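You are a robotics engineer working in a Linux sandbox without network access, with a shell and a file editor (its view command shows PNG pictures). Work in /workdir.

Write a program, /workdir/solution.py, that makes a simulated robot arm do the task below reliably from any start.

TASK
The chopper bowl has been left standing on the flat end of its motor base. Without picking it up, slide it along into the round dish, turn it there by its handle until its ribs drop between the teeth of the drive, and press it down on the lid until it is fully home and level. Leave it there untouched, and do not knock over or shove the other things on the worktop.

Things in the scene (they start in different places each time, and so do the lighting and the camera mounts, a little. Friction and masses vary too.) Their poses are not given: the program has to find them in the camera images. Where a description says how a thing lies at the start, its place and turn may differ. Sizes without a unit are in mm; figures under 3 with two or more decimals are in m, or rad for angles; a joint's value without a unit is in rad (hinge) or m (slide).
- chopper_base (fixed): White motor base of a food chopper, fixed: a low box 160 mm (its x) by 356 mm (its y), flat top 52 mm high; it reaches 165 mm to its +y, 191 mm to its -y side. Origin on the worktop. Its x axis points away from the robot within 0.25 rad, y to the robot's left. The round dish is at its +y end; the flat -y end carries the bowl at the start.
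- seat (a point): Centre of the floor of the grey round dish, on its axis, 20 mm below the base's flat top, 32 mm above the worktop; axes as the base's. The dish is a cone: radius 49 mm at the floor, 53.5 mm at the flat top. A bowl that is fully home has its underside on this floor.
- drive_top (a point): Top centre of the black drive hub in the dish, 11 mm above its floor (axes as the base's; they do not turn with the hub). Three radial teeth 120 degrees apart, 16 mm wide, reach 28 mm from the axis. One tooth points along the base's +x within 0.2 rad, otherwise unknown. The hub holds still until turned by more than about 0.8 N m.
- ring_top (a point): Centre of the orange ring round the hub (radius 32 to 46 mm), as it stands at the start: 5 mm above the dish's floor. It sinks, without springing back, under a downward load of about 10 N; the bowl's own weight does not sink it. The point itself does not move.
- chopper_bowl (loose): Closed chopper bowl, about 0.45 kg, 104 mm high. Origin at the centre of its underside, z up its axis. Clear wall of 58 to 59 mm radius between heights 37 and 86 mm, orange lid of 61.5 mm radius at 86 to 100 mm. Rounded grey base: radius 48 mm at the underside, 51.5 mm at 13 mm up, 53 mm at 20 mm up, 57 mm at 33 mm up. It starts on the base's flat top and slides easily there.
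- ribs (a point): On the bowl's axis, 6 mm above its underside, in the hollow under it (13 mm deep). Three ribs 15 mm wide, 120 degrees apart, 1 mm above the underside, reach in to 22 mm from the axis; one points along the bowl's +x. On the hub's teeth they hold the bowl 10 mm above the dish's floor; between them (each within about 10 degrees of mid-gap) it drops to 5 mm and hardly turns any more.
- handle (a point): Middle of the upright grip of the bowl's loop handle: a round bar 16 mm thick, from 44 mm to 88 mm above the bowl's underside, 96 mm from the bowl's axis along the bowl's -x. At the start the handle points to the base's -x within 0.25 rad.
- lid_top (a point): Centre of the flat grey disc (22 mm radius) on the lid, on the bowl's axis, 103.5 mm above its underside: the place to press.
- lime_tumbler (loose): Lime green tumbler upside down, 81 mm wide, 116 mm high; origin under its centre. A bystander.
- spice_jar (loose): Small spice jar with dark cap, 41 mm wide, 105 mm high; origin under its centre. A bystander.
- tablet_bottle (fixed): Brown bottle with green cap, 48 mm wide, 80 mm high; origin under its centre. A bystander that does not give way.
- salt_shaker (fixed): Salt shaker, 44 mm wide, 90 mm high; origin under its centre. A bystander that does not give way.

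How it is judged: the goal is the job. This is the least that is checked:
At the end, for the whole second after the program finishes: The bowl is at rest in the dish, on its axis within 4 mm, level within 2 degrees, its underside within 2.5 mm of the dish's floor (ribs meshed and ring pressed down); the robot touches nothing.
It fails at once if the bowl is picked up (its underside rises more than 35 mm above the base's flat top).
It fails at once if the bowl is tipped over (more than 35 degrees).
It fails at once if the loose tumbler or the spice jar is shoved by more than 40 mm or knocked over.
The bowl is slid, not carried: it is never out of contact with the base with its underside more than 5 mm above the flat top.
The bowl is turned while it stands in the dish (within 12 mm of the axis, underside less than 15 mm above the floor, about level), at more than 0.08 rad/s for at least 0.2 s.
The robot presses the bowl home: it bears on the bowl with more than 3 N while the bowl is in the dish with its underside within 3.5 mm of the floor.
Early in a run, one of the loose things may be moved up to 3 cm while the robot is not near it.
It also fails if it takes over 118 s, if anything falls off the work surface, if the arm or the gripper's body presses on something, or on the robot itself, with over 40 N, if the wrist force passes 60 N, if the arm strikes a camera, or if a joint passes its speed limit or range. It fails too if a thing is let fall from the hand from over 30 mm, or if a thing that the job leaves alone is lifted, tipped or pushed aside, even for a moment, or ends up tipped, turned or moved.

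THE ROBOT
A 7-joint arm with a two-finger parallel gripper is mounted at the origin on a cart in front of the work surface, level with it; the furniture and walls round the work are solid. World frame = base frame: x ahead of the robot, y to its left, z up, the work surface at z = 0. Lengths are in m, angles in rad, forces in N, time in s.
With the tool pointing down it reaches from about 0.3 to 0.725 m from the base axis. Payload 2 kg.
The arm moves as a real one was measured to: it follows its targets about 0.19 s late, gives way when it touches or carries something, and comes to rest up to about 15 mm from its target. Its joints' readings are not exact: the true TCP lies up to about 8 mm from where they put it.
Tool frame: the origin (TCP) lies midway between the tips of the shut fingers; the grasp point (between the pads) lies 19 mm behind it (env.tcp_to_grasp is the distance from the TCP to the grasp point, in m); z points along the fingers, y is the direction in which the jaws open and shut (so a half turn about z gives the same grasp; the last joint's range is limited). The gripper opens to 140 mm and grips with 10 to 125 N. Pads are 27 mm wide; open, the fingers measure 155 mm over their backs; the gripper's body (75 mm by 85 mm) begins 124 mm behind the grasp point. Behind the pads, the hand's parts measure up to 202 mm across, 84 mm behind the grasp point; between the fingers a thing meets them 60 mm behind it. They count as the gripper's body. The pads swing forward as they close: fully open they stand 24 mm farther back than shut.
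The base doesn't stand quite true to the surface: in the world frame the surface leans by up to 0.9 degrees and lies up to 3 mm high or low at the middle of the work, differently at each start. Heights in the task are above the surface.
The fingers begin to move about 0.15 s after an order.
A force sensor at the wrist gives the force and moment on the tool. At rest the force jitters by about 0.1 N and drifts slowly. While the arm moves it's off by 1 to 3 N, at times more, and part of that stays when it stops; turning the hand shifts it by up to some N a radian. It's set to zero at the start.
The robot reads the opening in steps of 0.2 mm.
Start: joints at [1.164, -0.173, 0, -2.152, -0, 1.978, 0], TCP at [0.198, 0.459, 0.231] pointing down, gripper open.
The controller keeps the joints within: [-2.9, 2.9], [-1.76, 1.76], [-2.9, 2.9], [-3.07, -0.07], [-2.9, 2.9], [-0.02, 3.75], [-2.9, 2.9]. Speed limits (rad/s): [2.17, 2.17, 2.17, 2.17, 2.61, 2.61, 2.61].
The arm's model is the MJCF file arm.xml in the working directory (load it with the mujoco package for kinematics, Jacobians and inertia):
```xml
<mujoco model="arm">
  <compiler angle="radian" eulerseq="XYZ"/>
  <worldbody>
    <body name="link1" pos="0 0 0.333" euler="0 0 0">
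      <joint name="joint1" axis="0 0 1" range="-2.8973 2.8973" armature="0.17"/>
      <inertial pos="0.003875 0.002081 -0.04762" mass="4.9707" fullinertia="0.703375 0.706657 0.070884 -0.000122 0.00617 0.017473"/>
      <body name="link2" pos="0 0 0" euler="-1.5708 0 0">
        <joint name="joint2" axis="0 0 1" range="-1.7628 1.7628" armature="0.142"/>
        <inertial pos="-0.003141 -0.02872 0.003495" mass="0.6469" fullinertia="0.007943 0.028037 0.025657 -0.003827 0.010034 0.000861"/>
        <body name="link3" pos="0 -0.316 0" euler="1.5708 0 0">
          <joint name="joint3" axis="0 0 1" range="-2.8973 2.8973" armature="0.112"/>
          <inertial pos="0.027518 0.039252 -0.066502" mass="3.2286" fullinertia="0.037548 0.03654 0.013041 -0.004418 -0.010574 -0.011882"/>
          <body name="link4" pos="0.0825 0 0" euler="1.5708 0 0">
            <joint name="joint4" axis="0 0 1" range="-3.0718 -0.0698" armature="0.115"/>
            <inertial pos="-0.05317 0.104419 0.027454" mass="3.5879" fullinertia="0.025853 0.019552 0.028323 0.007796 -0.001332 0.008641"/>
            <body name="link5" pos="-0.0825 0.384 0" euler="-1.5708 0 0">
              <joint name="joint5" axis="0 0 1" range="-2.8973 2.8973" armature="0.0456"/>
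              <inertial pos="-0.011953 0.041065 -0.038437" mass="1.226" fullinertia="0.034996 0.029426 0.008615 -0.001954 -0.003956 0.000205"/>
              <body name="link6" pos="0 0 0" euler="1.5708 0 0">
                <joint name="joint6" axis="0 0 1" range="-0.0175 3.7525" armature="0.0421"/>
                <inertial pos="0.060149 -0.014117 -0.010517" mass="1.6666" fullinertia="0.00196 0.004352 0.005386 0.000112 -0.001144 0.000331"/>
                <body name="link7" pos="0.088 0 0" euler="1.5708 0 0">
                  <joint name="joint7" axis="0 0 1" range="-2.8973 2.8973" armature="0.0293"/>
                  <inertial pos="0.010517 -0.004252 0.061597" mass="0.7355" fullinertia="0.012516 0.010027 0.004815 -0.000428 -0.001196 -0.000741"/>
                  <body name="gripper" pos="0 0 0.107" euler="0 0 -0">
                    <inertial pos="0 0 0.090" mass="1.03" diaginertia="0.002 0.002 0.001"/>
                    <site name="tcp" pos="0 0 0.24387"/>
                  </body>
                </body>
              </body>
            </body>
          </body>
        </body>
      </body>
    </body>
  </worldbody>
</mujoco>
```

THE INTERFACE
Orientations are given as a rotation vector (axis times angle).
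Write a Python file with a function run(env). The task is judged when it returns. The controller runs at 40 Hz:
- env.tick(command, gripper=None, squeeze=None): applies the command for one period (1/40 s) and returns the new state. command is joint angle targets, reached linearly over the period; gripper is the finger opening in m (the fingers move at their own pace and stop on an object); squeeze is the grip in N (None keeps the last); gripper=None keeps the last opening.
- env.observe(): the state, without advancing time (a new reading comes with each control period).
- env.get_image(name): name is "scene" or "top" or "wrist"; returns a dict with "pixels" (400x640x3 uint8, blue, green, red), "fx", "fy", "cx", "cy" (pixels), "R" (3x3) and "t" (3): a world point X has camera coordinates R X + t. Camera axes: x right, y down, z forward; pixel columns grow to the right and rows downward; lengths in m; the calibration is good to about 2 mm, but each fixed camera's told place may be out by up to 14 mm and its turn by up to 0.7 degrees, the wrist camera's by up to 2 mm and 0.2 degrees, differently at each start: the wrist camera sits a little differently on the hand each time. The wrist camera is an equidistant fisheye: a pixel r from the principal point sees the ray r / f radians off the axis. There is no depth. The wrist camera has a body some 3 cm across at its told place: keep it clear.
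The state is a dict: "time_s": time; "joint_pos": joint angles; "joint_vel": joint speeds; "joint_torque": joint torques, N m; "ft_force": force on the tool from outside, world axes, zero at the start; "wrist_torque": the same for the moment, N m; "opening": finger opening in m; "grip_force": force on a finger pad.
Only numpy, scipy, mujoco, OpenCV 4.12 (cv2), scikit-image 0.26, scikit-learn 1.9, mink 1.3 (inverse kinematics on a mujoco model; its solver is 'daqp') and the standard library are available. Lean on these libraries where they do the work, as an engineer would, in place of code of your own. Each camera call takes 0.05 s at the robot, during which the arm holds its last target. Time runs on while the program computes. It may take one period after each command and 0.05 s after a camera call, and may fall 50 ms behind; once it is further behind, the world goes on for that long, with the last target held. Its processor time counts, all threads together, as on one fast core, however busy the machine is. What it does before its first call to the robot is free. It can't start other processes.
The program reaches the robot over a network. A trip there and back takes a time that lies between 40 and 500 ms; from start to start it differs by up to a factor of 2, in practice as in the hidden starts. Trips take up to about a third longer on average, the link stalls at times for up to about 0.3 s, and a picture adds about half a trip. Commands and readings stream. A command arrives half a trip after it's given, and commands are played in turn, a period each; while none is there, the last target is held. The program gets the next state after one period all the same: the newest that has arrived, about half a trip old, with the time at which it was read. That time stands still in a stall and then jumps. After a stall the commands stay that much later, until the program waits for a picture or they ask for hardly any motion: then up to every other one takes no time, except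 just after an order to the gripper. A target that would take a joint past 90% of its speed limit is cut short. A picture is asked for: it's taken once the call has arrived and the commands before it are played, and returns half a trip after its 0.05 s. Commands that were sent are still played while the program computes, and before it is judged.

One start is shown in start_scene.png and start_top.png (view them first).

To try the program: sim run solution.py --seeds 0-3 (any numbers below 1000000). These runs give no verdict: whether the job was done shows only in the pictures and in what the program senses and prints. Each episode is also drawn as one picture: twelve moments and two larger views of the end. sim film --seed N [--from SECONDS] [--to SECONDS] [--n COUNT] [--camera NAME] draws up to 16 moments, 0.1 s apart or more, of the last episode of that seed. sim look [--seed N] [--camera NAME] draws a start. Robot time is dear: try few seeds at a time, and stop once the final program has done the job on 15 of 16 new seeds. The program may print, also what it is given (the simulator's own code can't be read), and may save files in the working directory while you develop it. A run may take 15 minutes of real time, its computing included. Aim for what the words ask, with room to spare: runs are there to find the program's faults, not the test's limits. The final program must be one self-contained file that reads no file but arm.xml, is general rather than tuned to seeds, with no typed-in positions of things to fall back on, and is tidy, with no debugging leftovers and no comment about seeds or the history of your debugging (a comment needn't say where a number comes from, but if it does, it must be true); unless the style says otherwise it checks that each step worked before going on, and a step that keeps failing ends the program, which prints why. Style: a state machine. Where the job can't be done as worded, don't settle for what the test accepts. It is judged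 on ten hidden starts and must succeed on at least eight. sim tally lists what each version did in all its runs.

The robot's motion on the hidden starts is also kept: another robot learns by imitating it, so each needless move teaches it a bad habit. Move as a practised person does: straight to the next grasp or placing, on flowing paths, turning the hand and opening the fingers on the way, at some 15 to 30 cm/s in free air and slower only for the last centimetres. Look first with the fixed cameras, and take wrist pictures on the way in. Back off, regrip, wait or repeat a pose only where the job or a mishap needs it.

View /workdir/start_scene.png

View /workdir/start_top.png

```bash
cd /workdir; ls -la; sim --help; sim run --help; sim look --help; sim film --help; nproc; python -V
```

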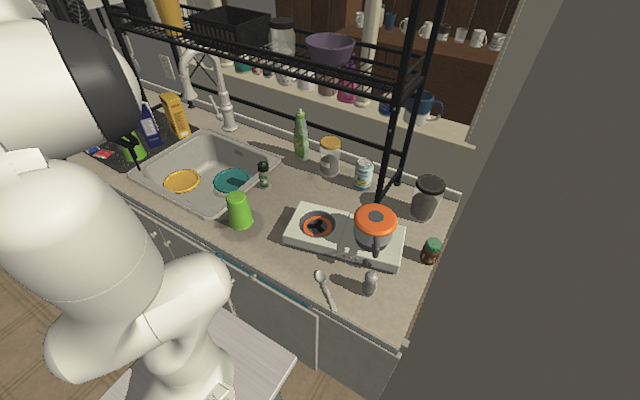

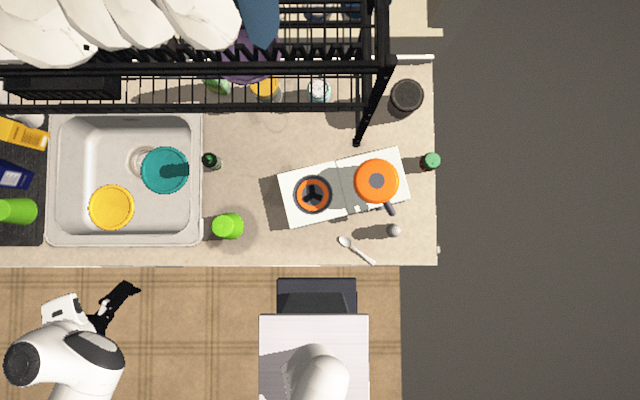

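```text
total 780
drwxr-xr-x  3 agent agent   4096 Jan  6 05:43 .
drwxr-xr-x 23 root  root    4096 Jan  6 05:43 ..
-rw-r--r--  1 agent agent   2534 Jan  1  1970 arm.xml
drwxr-xr-x  2 agent agent   4096 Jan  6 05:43 pics
-rw-r--r--  1 agent agent 355966 Jan  1  1970 start_scene.png
-rw-r--r--  1 agent agent 422851 Jan  1  1970 start_top.png
usage: sim [-h] {run,look,film,tally} ...

positional arguments:
  {run,look,film,tally}

options:
  -h, --help            show this help message and exit
usage: sim run [-h] [--seeds SEEDS] [--film] program

positional arguments:
  program

options:
  -h, --help     show this help message and exit
  --seeds SEEDS
  --film
usage: sim look [-h] [--seed SEED] [--camera CAMERA]

options:
  -h, --help       show this help message and exit
  --seed SEED
  --camera CAMERA
usage: sim film [-h] [--seed SEED] [--from START] [--to STOP] [--n N]
                [--camera CAMERA]

options:
  -h, --help       show this help message and exit
  --seed SEED
  --from START
  --to STOP
  --n N
  --camera CAMERA
4
Python 3.13.15
```

```bash
cd /workdir; mkdir -p data; cat > cap.py <<'E'
import pickle, time, numpy as np
def run(env):
    s=env.observe()
    d={n:env.get_image(n) for n in ("scene","top","wrist")}
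    d['state']=s
    print(s, env.tcp_to_grasp, [a for a in dir(env) if not a.startswith('_')])
    print(env.observe()['time_s'])
    for n in ("scene","top","wrist"):
        c=d[n]; print(n,c['fx'],c['fy'],c['cx'],c['cy'],np.round(c['R'],3).tolist(),-np.array(c['R']).T@c['t'], list(c))
    import glob
    k=len(glob.glob('data/cap*.pkl'))
    pickle.dump(d,open('data/cap%d_%d.pkl'%(k,int(abs(d['top']['t'][0])*1e6)),'wb'))
E
sim run cap.py --seeds 0-5; ls data pics
```

```text
seed 0: ran (3.66 s)
  peaks (forces smoothed over 0.04 s; joint_speed as a share of its limit): {'wrist_N': 0.04, 'joint_speed': 0.0}
  printed:
    {'time_s': 0.0, 'joint_pos': array([ 1.16399914e+00, -1.73182961e-01, -2.11368179e-04, -2.15110455e+00,
           -1.27652391e-07,  1.97843350e+00,  2.07324112e-06]), 'joint_vel': array([-0.00141443, -0.00039655, -0.00128048,  0.00027398,  0.00062044,
            0.00249573,  0.00013036]), 'joint_torque': array([-8.09498935e-02, -2.57673340e+01, -2.23444001e-01,  2.37497780e+01,
            6.39811707e-01,  2.50482467e+00, -1.99208402e-03]), 'ft_force': array([0., 0., 0.]), 'wrist_torque': array([-0.00398587, -0.00257821, -0.00599538]), 'grip_force': 0.0, 'opening': 0.139932} 0.0188 ['Unreachable', 'get_image', 'observe', 'tcp_to_grasp', 'tick']
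    2.1167
    scene 311.69653031237084 311.69653031237084 322.138829914261 202.83713776692963 [[0.487, -0.873, -0.038], [-0.624, -0.317, -0.714], [0.612, 0.371, -0.699]] [-0.0753783  -0.36696428  0.7552421 ] ['pixels', 'fx', 'fy', 'cx', 'cy', 'R', 't']
    top 491.38975598896855 491.38975598896855 316.91607375327754 183.93803125627934 [[-0.003, -1.0, -0.007], [-0.998, 0.003, -0.063], [0.063, 0.007, -0.998]] [ 0.4316501 -0.0029044  1.4320807] ['pixels', 'fx', 'fy', 'cx', 'cy', 'R', 't']
    wrist 309.70691628693146 309.70691628693146 323.7214234655768 199.1748385883649 [[-0.918, 0.397, -0.001], [0.385, 0.891, 0.242], [0.097, 0.222, -0.97]] [0.1489372  0.39212633 0.45702825] ['pixels', 'fx', 'fy', 'cx', 'cy', 'R', 't']
seed 1: ran (2.92 s)
  peaks (forces smoothed over 0.04 s; joint_speed as a share of its limit): {'wrist_N': 0.03, 'joint_speed': 0.0}
  printed:
    {'time_s': 0.0, 'joint_pos': array([ 1.16400042e+00, -1.73167864e-01, -1.67298805e-04, -2.15110435e+00,
            5.18687879e-07,  1.97844356e+00, -2.86082303e-07]), 'joint_vel': array([-1.18855896e-03, -4.77262950e-05,  1.46254964e-03,  8.58604801e-04,
            6.42509976e-04,  1.11475712e-03,  5.56003834e-04]), 'joint_torque': array([-2.92274412e-01, -2.53675972e+01, -4.63010711e-01,  2.38410274e+01,
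            6.50072748e-01,  2.54320706e+00, -5.98464515e-04]), 'ft_force': array([0., 0., 0.]), 'wrist_torque': array([ 0.0059163 , -0.01353622,  0.00400483]), 'grip_force': 0.0, 'opening': 0.139932} 0.0188 ['Unreachable', 'get_image', 'observe', 'tcp_to_grasp', 'tick']
    1.4583
    scene 311.69653031237084 311.69653031237084 322.138829914261 202.83713776692963 [[0.504, -0.864, -0.012], [-0.607, -0.345, -0.716], [0.614, 0.368, -0.698]] [-0.04658062 -0.33930693  0.75737912] ['pixels', 'fx', 'fy', 'cx', 'cy', 'R', 't']
    top 491.38975598896855 491.38975598896855 316.91607375327754 183.93803125627934 [[-0.019, -1.0, 0.002], [-0.999, 0.019, -0.027], [0.027, -0.002, -1.0]] [0.43878037 0.00254611 1.41919488] ['pixels', 'fx', 'fy', 'cx', 'cy', 'R', 't']
    wrist 309.70691628693146 309.70691628693146 323.7214234655768 199.1748385883649 [[-0.918, 0.396, -0.001], [0.385, 0.891, 0.242], [0.097, 0.222, -0.97]] [0.14891645 0.39213786 0.4570217 ] ['pixels', 'fx', 'fy', 'cx', 'cy', 'R', 't']
seed 2: ran (3.55 s)
  peaks (forces smoothed over 0.04 s; joint_speed as a share of its limit): {'wrist_N': 0.03, 'joint_speed': 0.0}
  printed:
    {'time_s': 0.0, 'joint_pos': array([ 1.16400183e+00, -1.73184876e-01, -2.27949385e-04, -2.15110571e+00,
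           -1.23894051e-06,  1.97843836e+00,  9.78622713e-08]), 'joint_vel': array([ 0.00082597, -0.00014591,  0.00067203, -0.00127501,  0.00074711,
            0.00025037,  0.0001539 ]), 'joint_torque': array([-2.84984038e-02, -2.58532589e+01, -1.78716347e-01,  2.37323170e+01,
            6.45427647e-01,  2.49840357e+00, -2.01777092e-02]), 'ft_force': array([0., 0., 0.]), 'wrist_torque': array([ 0.00149   ,  0.00777342, -0.0042337 ]), 'grip_force': 0.0, 'opening': 0.139932} 0.0188 ['Unreachable', 'get_image', 'observe', 'tcp_to_grasp', 'tick']
    2.025
    scene 311.69653031237084 311.69653031237084 322.138829914261 202.83713776692963 [[0.504, -0.864, -0.012], [-0.604, -0.343, -0.72], [0.617, 0.37, -0.694]] [-0.08479514 -0.36233855  0.75026021] ['pixels', 'fx', 'fy', 'cx', 'cy', 'R', 't']
    top 491.38975598896855 491.38975598896855 316.91607375327754 183.93803125627934 [[-0.031, -0.999, -0.017], [-0.997, 0.032, -0.067], [0.067, 0.015, -0.998]] [ 0.4106035  -0.02512073  1.45534354] ['pixels', 'fx', 'fy', 'cx', 'cy', 'R', 't']
    wrist 309.70691628693146 309.70691628693146 323.7214234655768 199.1748385883649 [[-0.918, 0.397, -0.001], [0.385, 0.891, 0.242], [0.097, 0.222, -0.97]] [0.14893502 0.39212384 0.45702668] ['pixels', 'fx', 'fy', 'cx', 'cy', 'R', 't']
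seed 3: ran (3.11 s)
  peaks (forces smoothed over 0.04 s; joint_speed as a share of its limit): {'wrist_N': 0.04, 'joint_speed': 0.0}
  printed:
    {'time_s': 0.0, 'joint_pos': array([ 1.16400073e+00, -1.73184676e-01, -3.64021296e-04, -2.15110689e+00,
            2.03026087e-06,  1.97843632e+00,  6.84229200e-07]), 'joint_vel': array([ 1.23187284e-04,  7.62557714e-04, -2.67634404e-04, -2.13469053e-04,
           -1.86000366e-04, -6.10526409e-04,  8.19881116e-05]), 'joint_torque': array([ 3.55561905e-01, -2.58236196e+01,  2.65140695e-01,  2.37198049e+01,
            6.60087636e-01,  2.50904680e+00, -2.30165174e-03]), 'ft_force': array([0., 0., 0.]), 'wrist_torque': array([-0.00393755, -0.00547391, -0.00837056]), 'grip_force': 0.0, 'opening': 0.139932} 0.0188 ['Unreachable', 'get_image', 'observe', 'tcp_to_grasp', 'tick']
    1.6167
    scene 311.69653031237084 311.69653031237084 322.138829914261 202.83713776692963 [[0.543, -0.839, 0.027], [-0.564, -0.389, -0.728], [0.622, 0.38, -0.685]] [-0.08187887 -0.34427594  0.74847209] ['pixels', 'fx', 'fy', 'cx', 'cy', 'R', 't']
    top 491.38975598896855 491.38975598896855 316.91607375327754 183.93803125627934 [[-0.012, -1.0, -0.003], [-0.998, 0.012, -0.062], [0.062, 0.002, -0.998]] [ 0.40720696 -0.01614975  1.44587275] ['pixels', 'fx', 'fy', 'cx', 'cy', 'R', 't']
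    wrist 309.70691628693146 309.70691628693146 323.7214234655768 199.1748385883649 [[-0.918, 0.397, -0.001], [0.385, 0.891, 0.242], [0.097, 0.222, -0.97]] [0.14899593 0.39210315 0.45702825] ['pixels', 'fx', 'fy', 'cx', 'cy', 'R', 't']
seed 4: ran (3.6 s)
  peaks (forces smoothed over 0.04 s; joint_speed as a share of its limit): {'wrist_N': 0.03, 'joint_speed': 0.0}
  printed:
    {'time_s': 0.0, 'joint_pos': array([ 1.16400028e+00, -1.73167622e-01, -1.86502018e-04, -2.15110238e+00,
            2.66460224e-07,  1.97844298e+00, -2.07836812e-06]), 'joint_vel': array([-4.60266006e-04, -8.20160647e-04, -6.13640249e-04,  6.72946903e-04,
            6.77841343e-04, -5.24354503e-04, -3.14386299e-05]), 'joint_torque': array([-1.82438732e-01, -2.53899589e+01, -3.59587097e-01,  2.38264933e+01,
            6.36493221e-01,  2.56012903e+00, -2.26305754e-02]), 'ft_force': array([0., 0., 0.]), 'wrist_torque': array([ 0.01554762, -0.01116695,  0.01669637]), 'grip_force': 0.0, 'opening': 0.139932} 0.0188 ['Unreachable', 'get_image', 'observe', 'tcp_to_grasp', 'tick']
    2.0417
    scene 311.69653031237084 311.69653031237084 322.138829914261 202.83713776692963 [[0.496, -0.869, -0.0], [-0.629, -0.359, -0.689], [0.599, 0.342, -0.725]] [-0.05809636 -0.3305581   0.78798252] ['pixels', 'fx', 'fy', 'cx', 'cy', 'R', 't']
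    top 491.38975598896855 491.38975598896855 316.91607375327754 183.93803125627934 [[-0.038, -0.999, 0.008], [-0.998, 0.038, -0.057], [0.057, -0.01, -0.998]] [0.43743758 0.00216483 1.4151278 ] ['pixels', 'fx', 'fy', 'cx', 'cy', 'R', 't']
    wrist 309.70691628693146 309.70691628693146 323.7214234655768 199.1748385883649 [[-0.918, 0.396, -0.001], [0.385, 0.891, 0.242], [0.097, 0.222, -0.97]] [0.14892479 0.39213555 0.45702157] ['pixels', 'fx', 'fy', 'cx', 'cy', 'R', 't']
seed 5: ran (3.03 s)
  peaks (forces smoothed over 0.04 s; joint_speed as a share of its limit): {'wrist_N': 0.03, 'joint_speed': 0.0}
  printed:
    {'time_s': 0.0, 'joint_pos': array([ 1.16400083e+00, -1.73187560e-01, -2.01734650e-04, -2.15110791e+00,
            8.35106784e-07,  1.97843489e+00, -2.52685103e-06]), 'joint_vel': array([-0.00072047, -0.00122567,  0.00071366,  0.00022607,  0.00098566,
           -0.00153099, -0.00093322]), 'joint_torque': array([-1.12317918e-01, -2.59022345e+01, -2.75442836e-01,  2.37030246e+01,
            6.30302519e-01,  2.49165894e+00,  4.88022232e-03]), 'ft_force': array([0., 0., 0.]), 'wrist_torque': array([-0.00131395,  0.00351704,  0.00563784]), 'grip_force': 0.0, 'opening': 0.139932} 0.0188 ['Unreachable', 'get_image', 'observe', 'tcp_to_grasp', 'tick']
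    1.5583
    scene 311.69653031237084 311.69653031237084 322.138829914261 202.83713776692963 [[0.486, -0.874, -0.02], [-0.596, -0.315, -0.738], [0.639, 0.37, -0.674]] [-0.06464934 -0.33760617  0.74842518] ['pixels', 'fx', 'fy', 'cx', 'cy', 'R', 't']
    top 491.38975598896855 491.38975598896855 316.91607375327754 183.93803125627934 [[-0.025, -1.0, -0.01], [-0.997, 0.026, -0.073], [0.073, 0.009, -0.997]] [ 0.40232487 -0.02144493  1.44303777] ['pixels', 'fx', 'fy', 'cx', 'cy', 'R', 't']
    wrist 309.70691628693146 309.70691628693146 323.7214234655768 199.1748385883649 [[-0.918, 0.396, -0.001], [0.385, 0.891, 0.242], [0.097, 0.222, -0.97]] [0.14892602 0.39212689 0.45702781] ['pixels', 'fx', 'fy', 'cx', 'cy', 'R', 't']
6 run
data:
cap0_6708.pkl
cap1_8596.pkl
cap2_9004.pkl
cap3_12692.pkl
cap4_3751.pkl
cap5_7222.pkl

pics:
```

```bash
cd /workdir; cat > mont.py <<'E'
import pickle,glob,cv2,numpy as np
D=[pickle.load(open(f,'rb')) for f in sorted(glob.glob('data/cap*.pkl'))]
def grid(ims,n):
    while len(ims)%n: ims.append(ims[0]*0)
    return np.vstack([np.hstack(ims[i:i+n]) for i in range(0,len(ims),n)])
cv2.imwrite('pics/m_top.png',grid([cv2.resize(d['top']['pixels'][70:290,190:470],None,fx=2.4,fy=2.4,interpolation=cv2.INTER_CUBIC) for d in D],3))
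cv2.imwrite('pics/m_scene.png',grid([cv2.resize(d['scene']['pixels'][120:340,190:470],None,fx=2.4,fy=2.4,interpolation=cv2.INTER_CUBIC) for d in D],3))
cv2.imwrite('pics/m_wrist.png',grid([d['wrist']['pixels'] for d in D[:2]],2))
E
python mont.py
```

View /workdir/pics/m_top.png

View /workdir/pics/m_scene.png

View /workdir/pics/m_wrist.png

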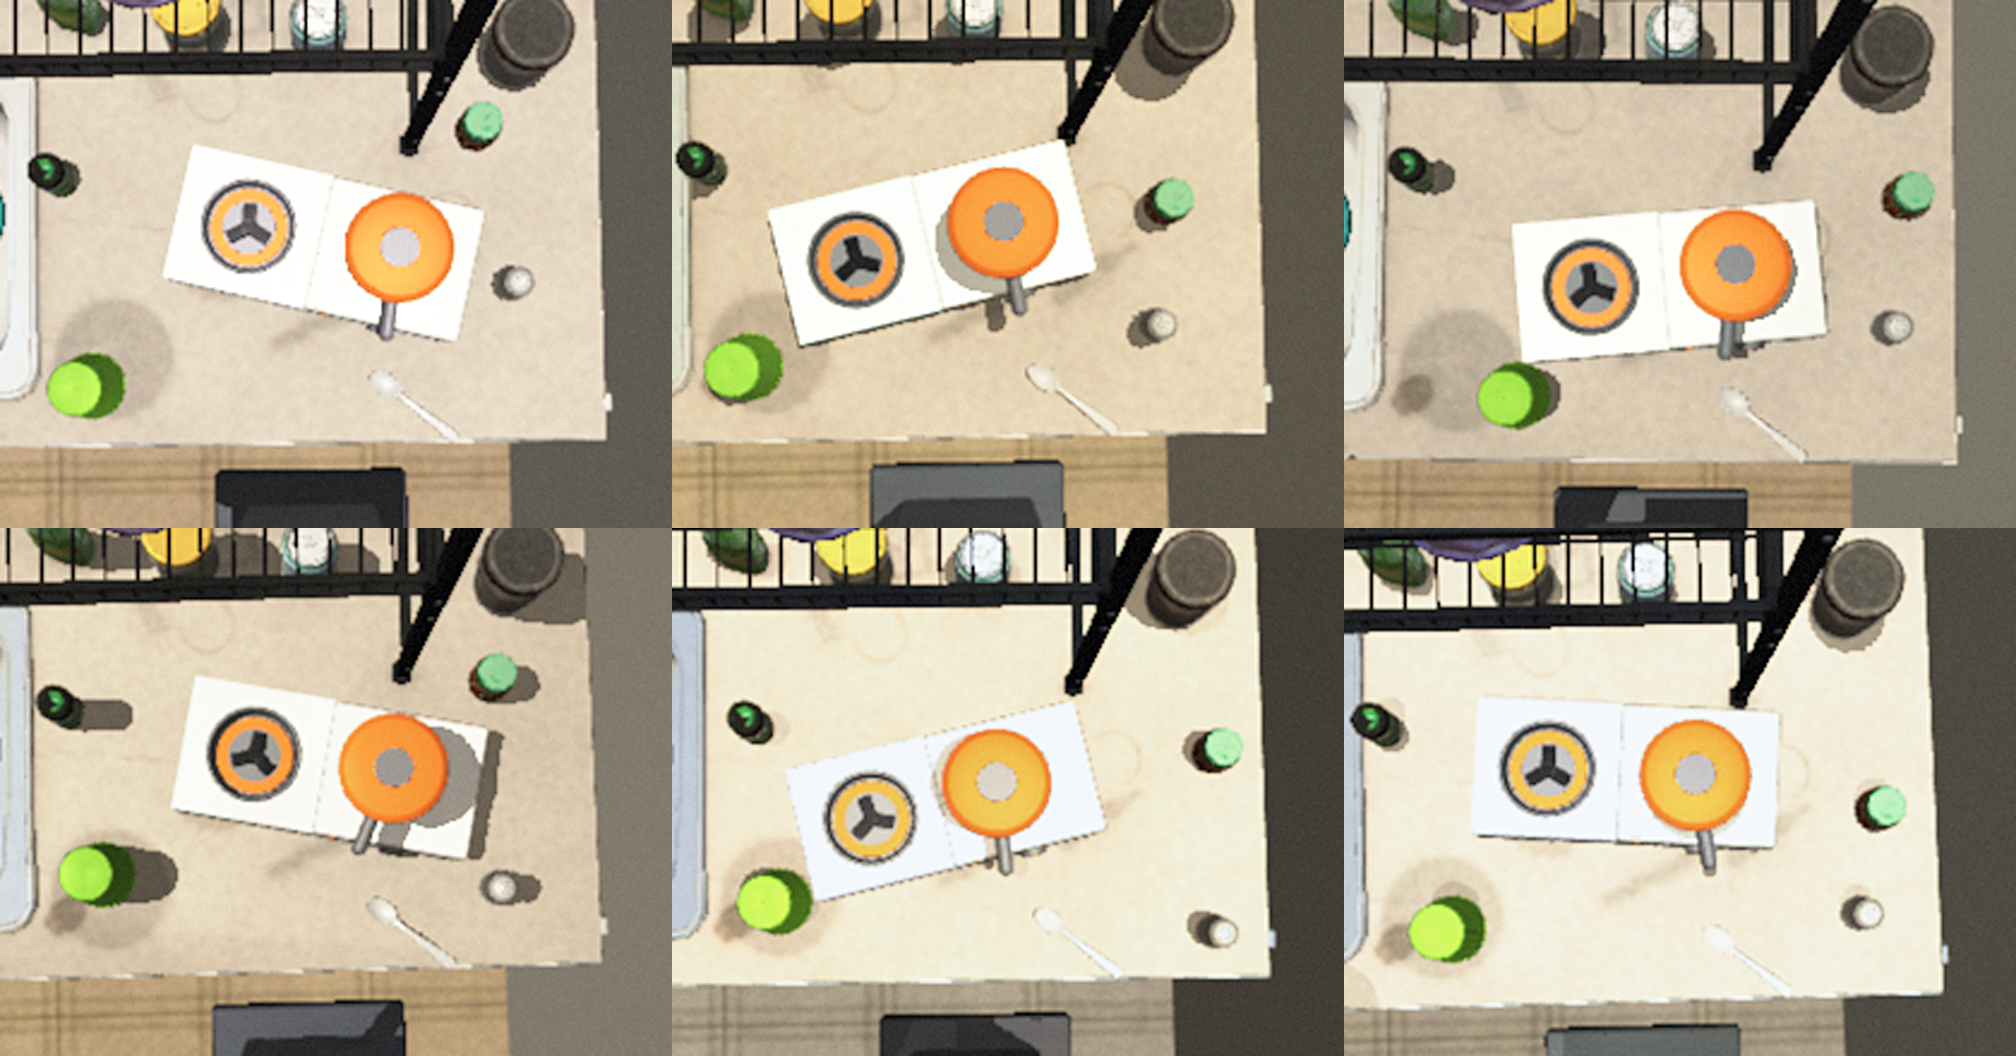

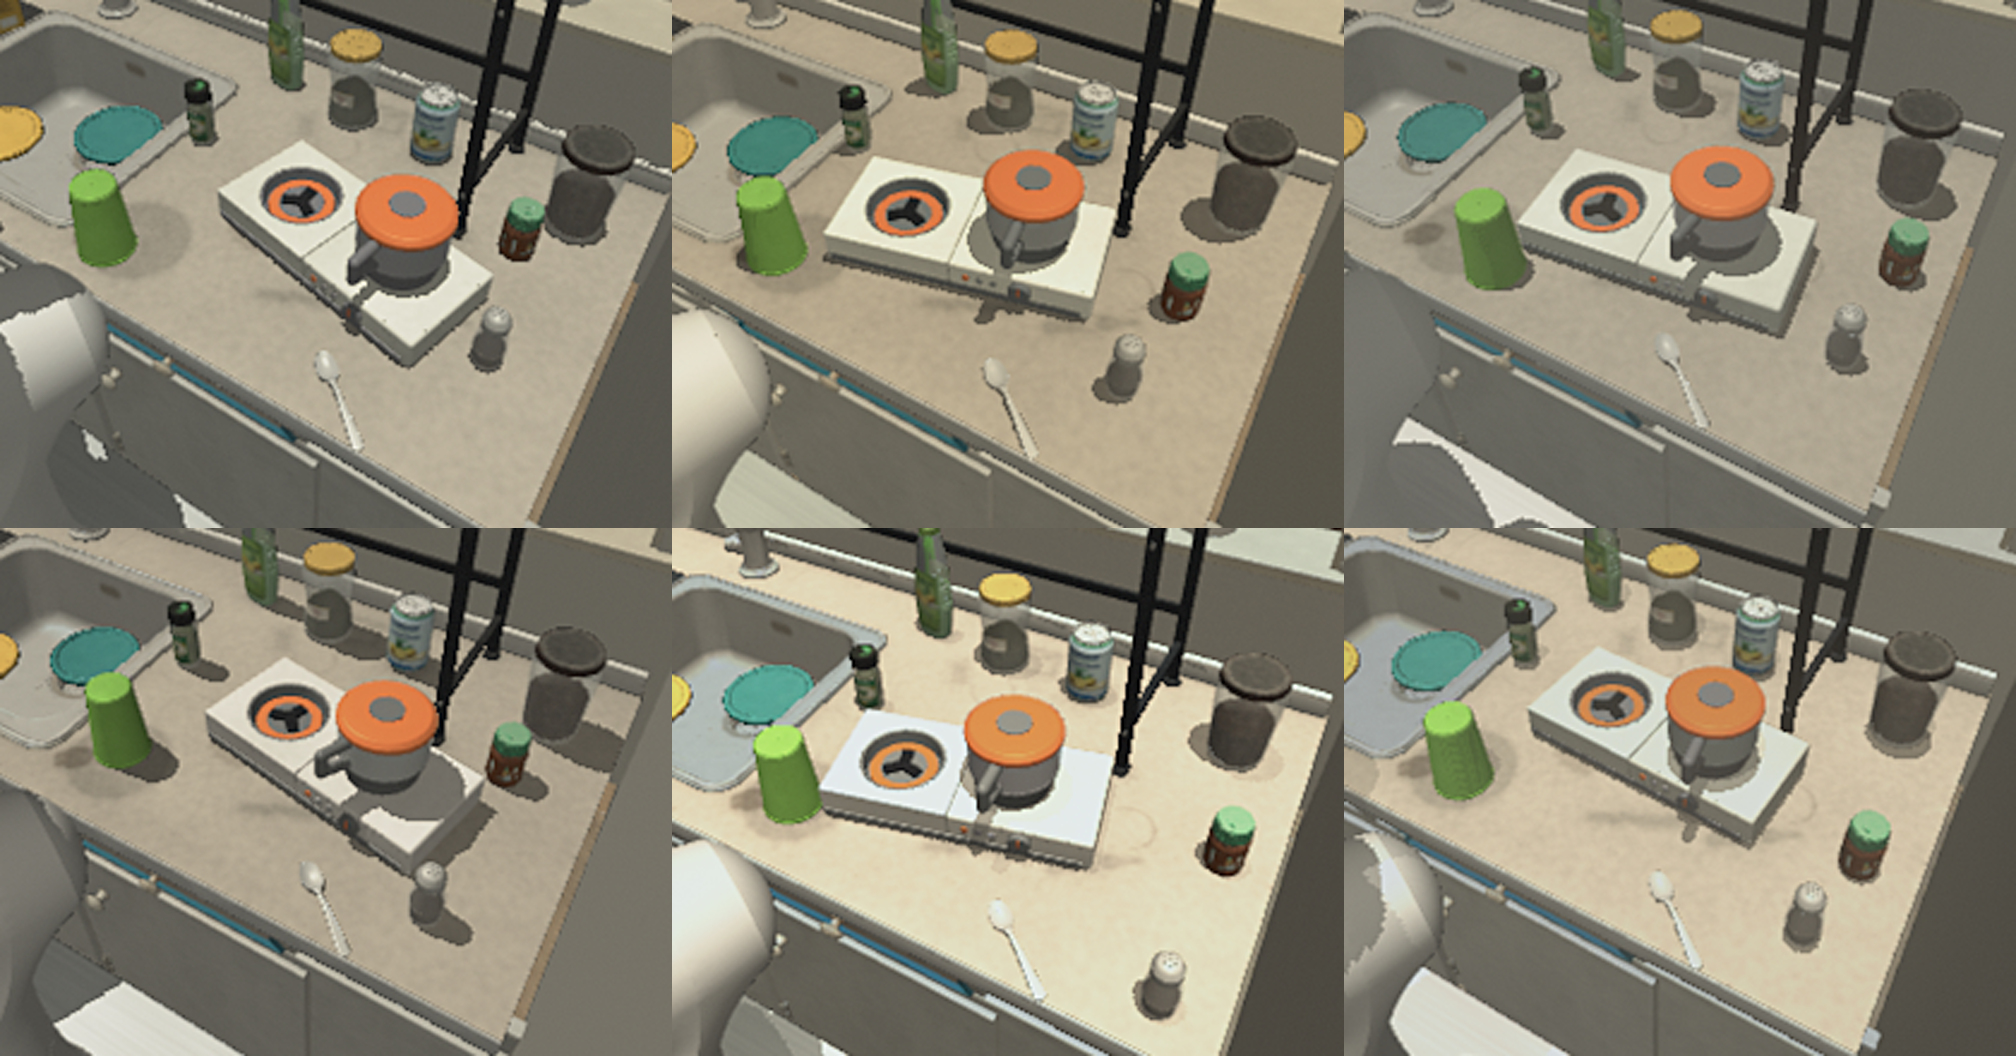

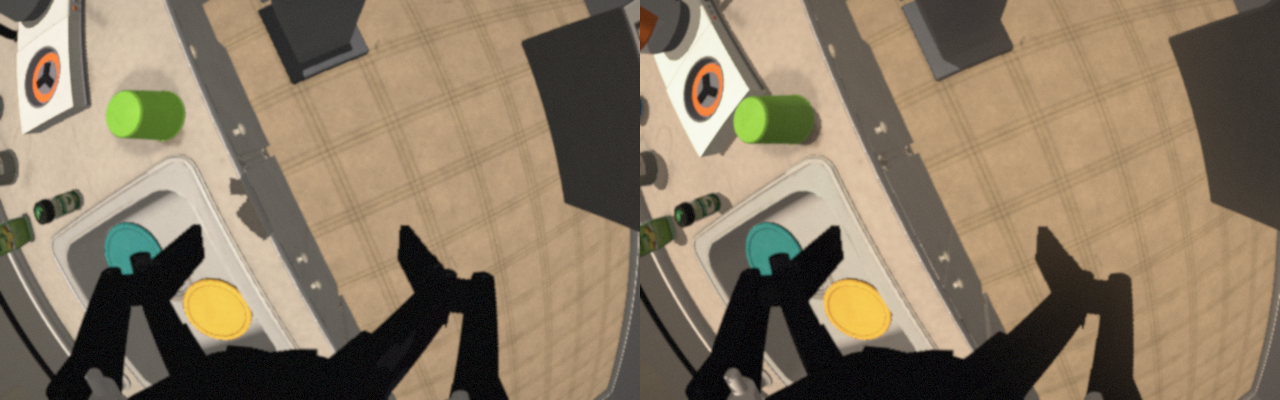

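```bash
cd /workdir; cat > g.py <<'E'
import pickle,glob,cv2,numpy as np,mujoco
np.set_printoptions(precision=4,suppress=True)
D=[pickle.load(open(f,'rb')) for f in sorted(glob.glob('data/cap*.pkl'))]
def hit(c,u,v,z):
    R=np.array(c['R']);o=-R.T@c['t'];d=R.T@np.array([(u-c['cx'])/c['fx'],(v-c['cy'])/c['fy'],1]);return o+d*(z-o[2])/d[2]
def proj(c,X):
    p=np.array(c['R'])@X+c['t'];return np.array([c['fx']*p[0]/p[2]+c['cx'],c['fy']*p[1]/p[2]+c['cy']])
T=[((248,226),(400,246),(408,148)),((856,259),(1003,221),(1068,136)),((1591,286),(1735,264),(1763,163)),((254,754),(394,767),(402,676)),((870,817),(996,782),(1074,687)),((1548,768),(1695,773),(1739,700))]
for i,(d,t) in enumerate(zip(D,T)):
    f=lambda p:((p[0]-672*(i%3))/2.4+190-.3,(p[1]-528*(i//3))/2.4+70-.3)
    print(hit(d['top'],*f(t[0]),.037),hit(d['top'],*f(t[1]),.155),hit(d['top'],*f(t[2]),0))
m=mujoco.MjModel.from_xml_path('arm.xml');dd=mujoco.MjData(m)
for d in D:
    dd.qpos[:]=d['state']['joint_pos'];mujoco.mj_kinematics(m,dd)
    Rt=dd.site_xmat[0].reshape(3,3);p=dd.site_xpos[0];c=d['wrist'];R=np.array(c['R'])
    print(Rt.T@(-R.T@c['t']-p))
print(Rt,R@Rt)
d=D[0];ims=[]
for n in('top','scene'):
    im=cv2.resize(d[n]['pixels'],None,fx=2,fy=2)
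    for z in (.3,.4,.5,.6):
        a=proj(d[n],np.array([.655,-.13,z]))*2;b=proj(d[n],np.array([.655,.1,z]))*2
        cv2.line(im,tuple(a.astype(int)),tuple(b.astype(int)),(0,0,255));cv2.putText(im,str(z),tuple(a.astype(int)),0,.5,(0,255,255))
    ims.append(im)
cv2.imwrite('pics/a.png',np.vstack(ims))
E
python g.py
```

View /workdir/pics/a.png

```text
[0.5534 0.0552 0.037 ] [ 0.517  -0.1175  0.155 ] [ 0.6517 -0.1416  0.    ]
[0.4967 0.1415 0.037 ] [ 0.5296 -0.0288  0.155 ] [ 0.642  -0.1132  0.    ]
[0.506  0.0763 0.037 ] [ 0.5231 -0.0867  0.155 ] [ 0.6579 -0.132   0.    ]
[0.5669 0.0568 0.037 ] [ 0.5344 -0.1045  0.155 ] [ 0.6624 -0.128   0.    ]
[0.4909 0.1193 0.037 ] [ 0.5183 -0.0314  0.155 ] [ 0.6475 -0.132   0.    ]
[0.5603 0.105  0.037 ] [ 0.5386 -0.0611  0.155 ] [ 0.6374 -0.1256  0.    ]
[-0.0811 -0.0185 -0.2257]
[-0.0811 -0.0185 -0.2257]
[-0.0811 -0.0185 -0.2257]
[-0.0811 -0.0185 -0.2257]
[-0.0811 -0.0185 -0.2257]
[-0.0811 -0.0185 -0.2257]
[[ 0.3958  0.9183  0.0002]
 [ 0.9183 -0.3958  0.0005]
 [ 0.0005 -0.     -1.    ]] [[ 0.0007 -1.      0.0007]
 [ 0.9704  0.0005 -0.2414]
 [ 0.2414  0.0009  0.9704]]
```

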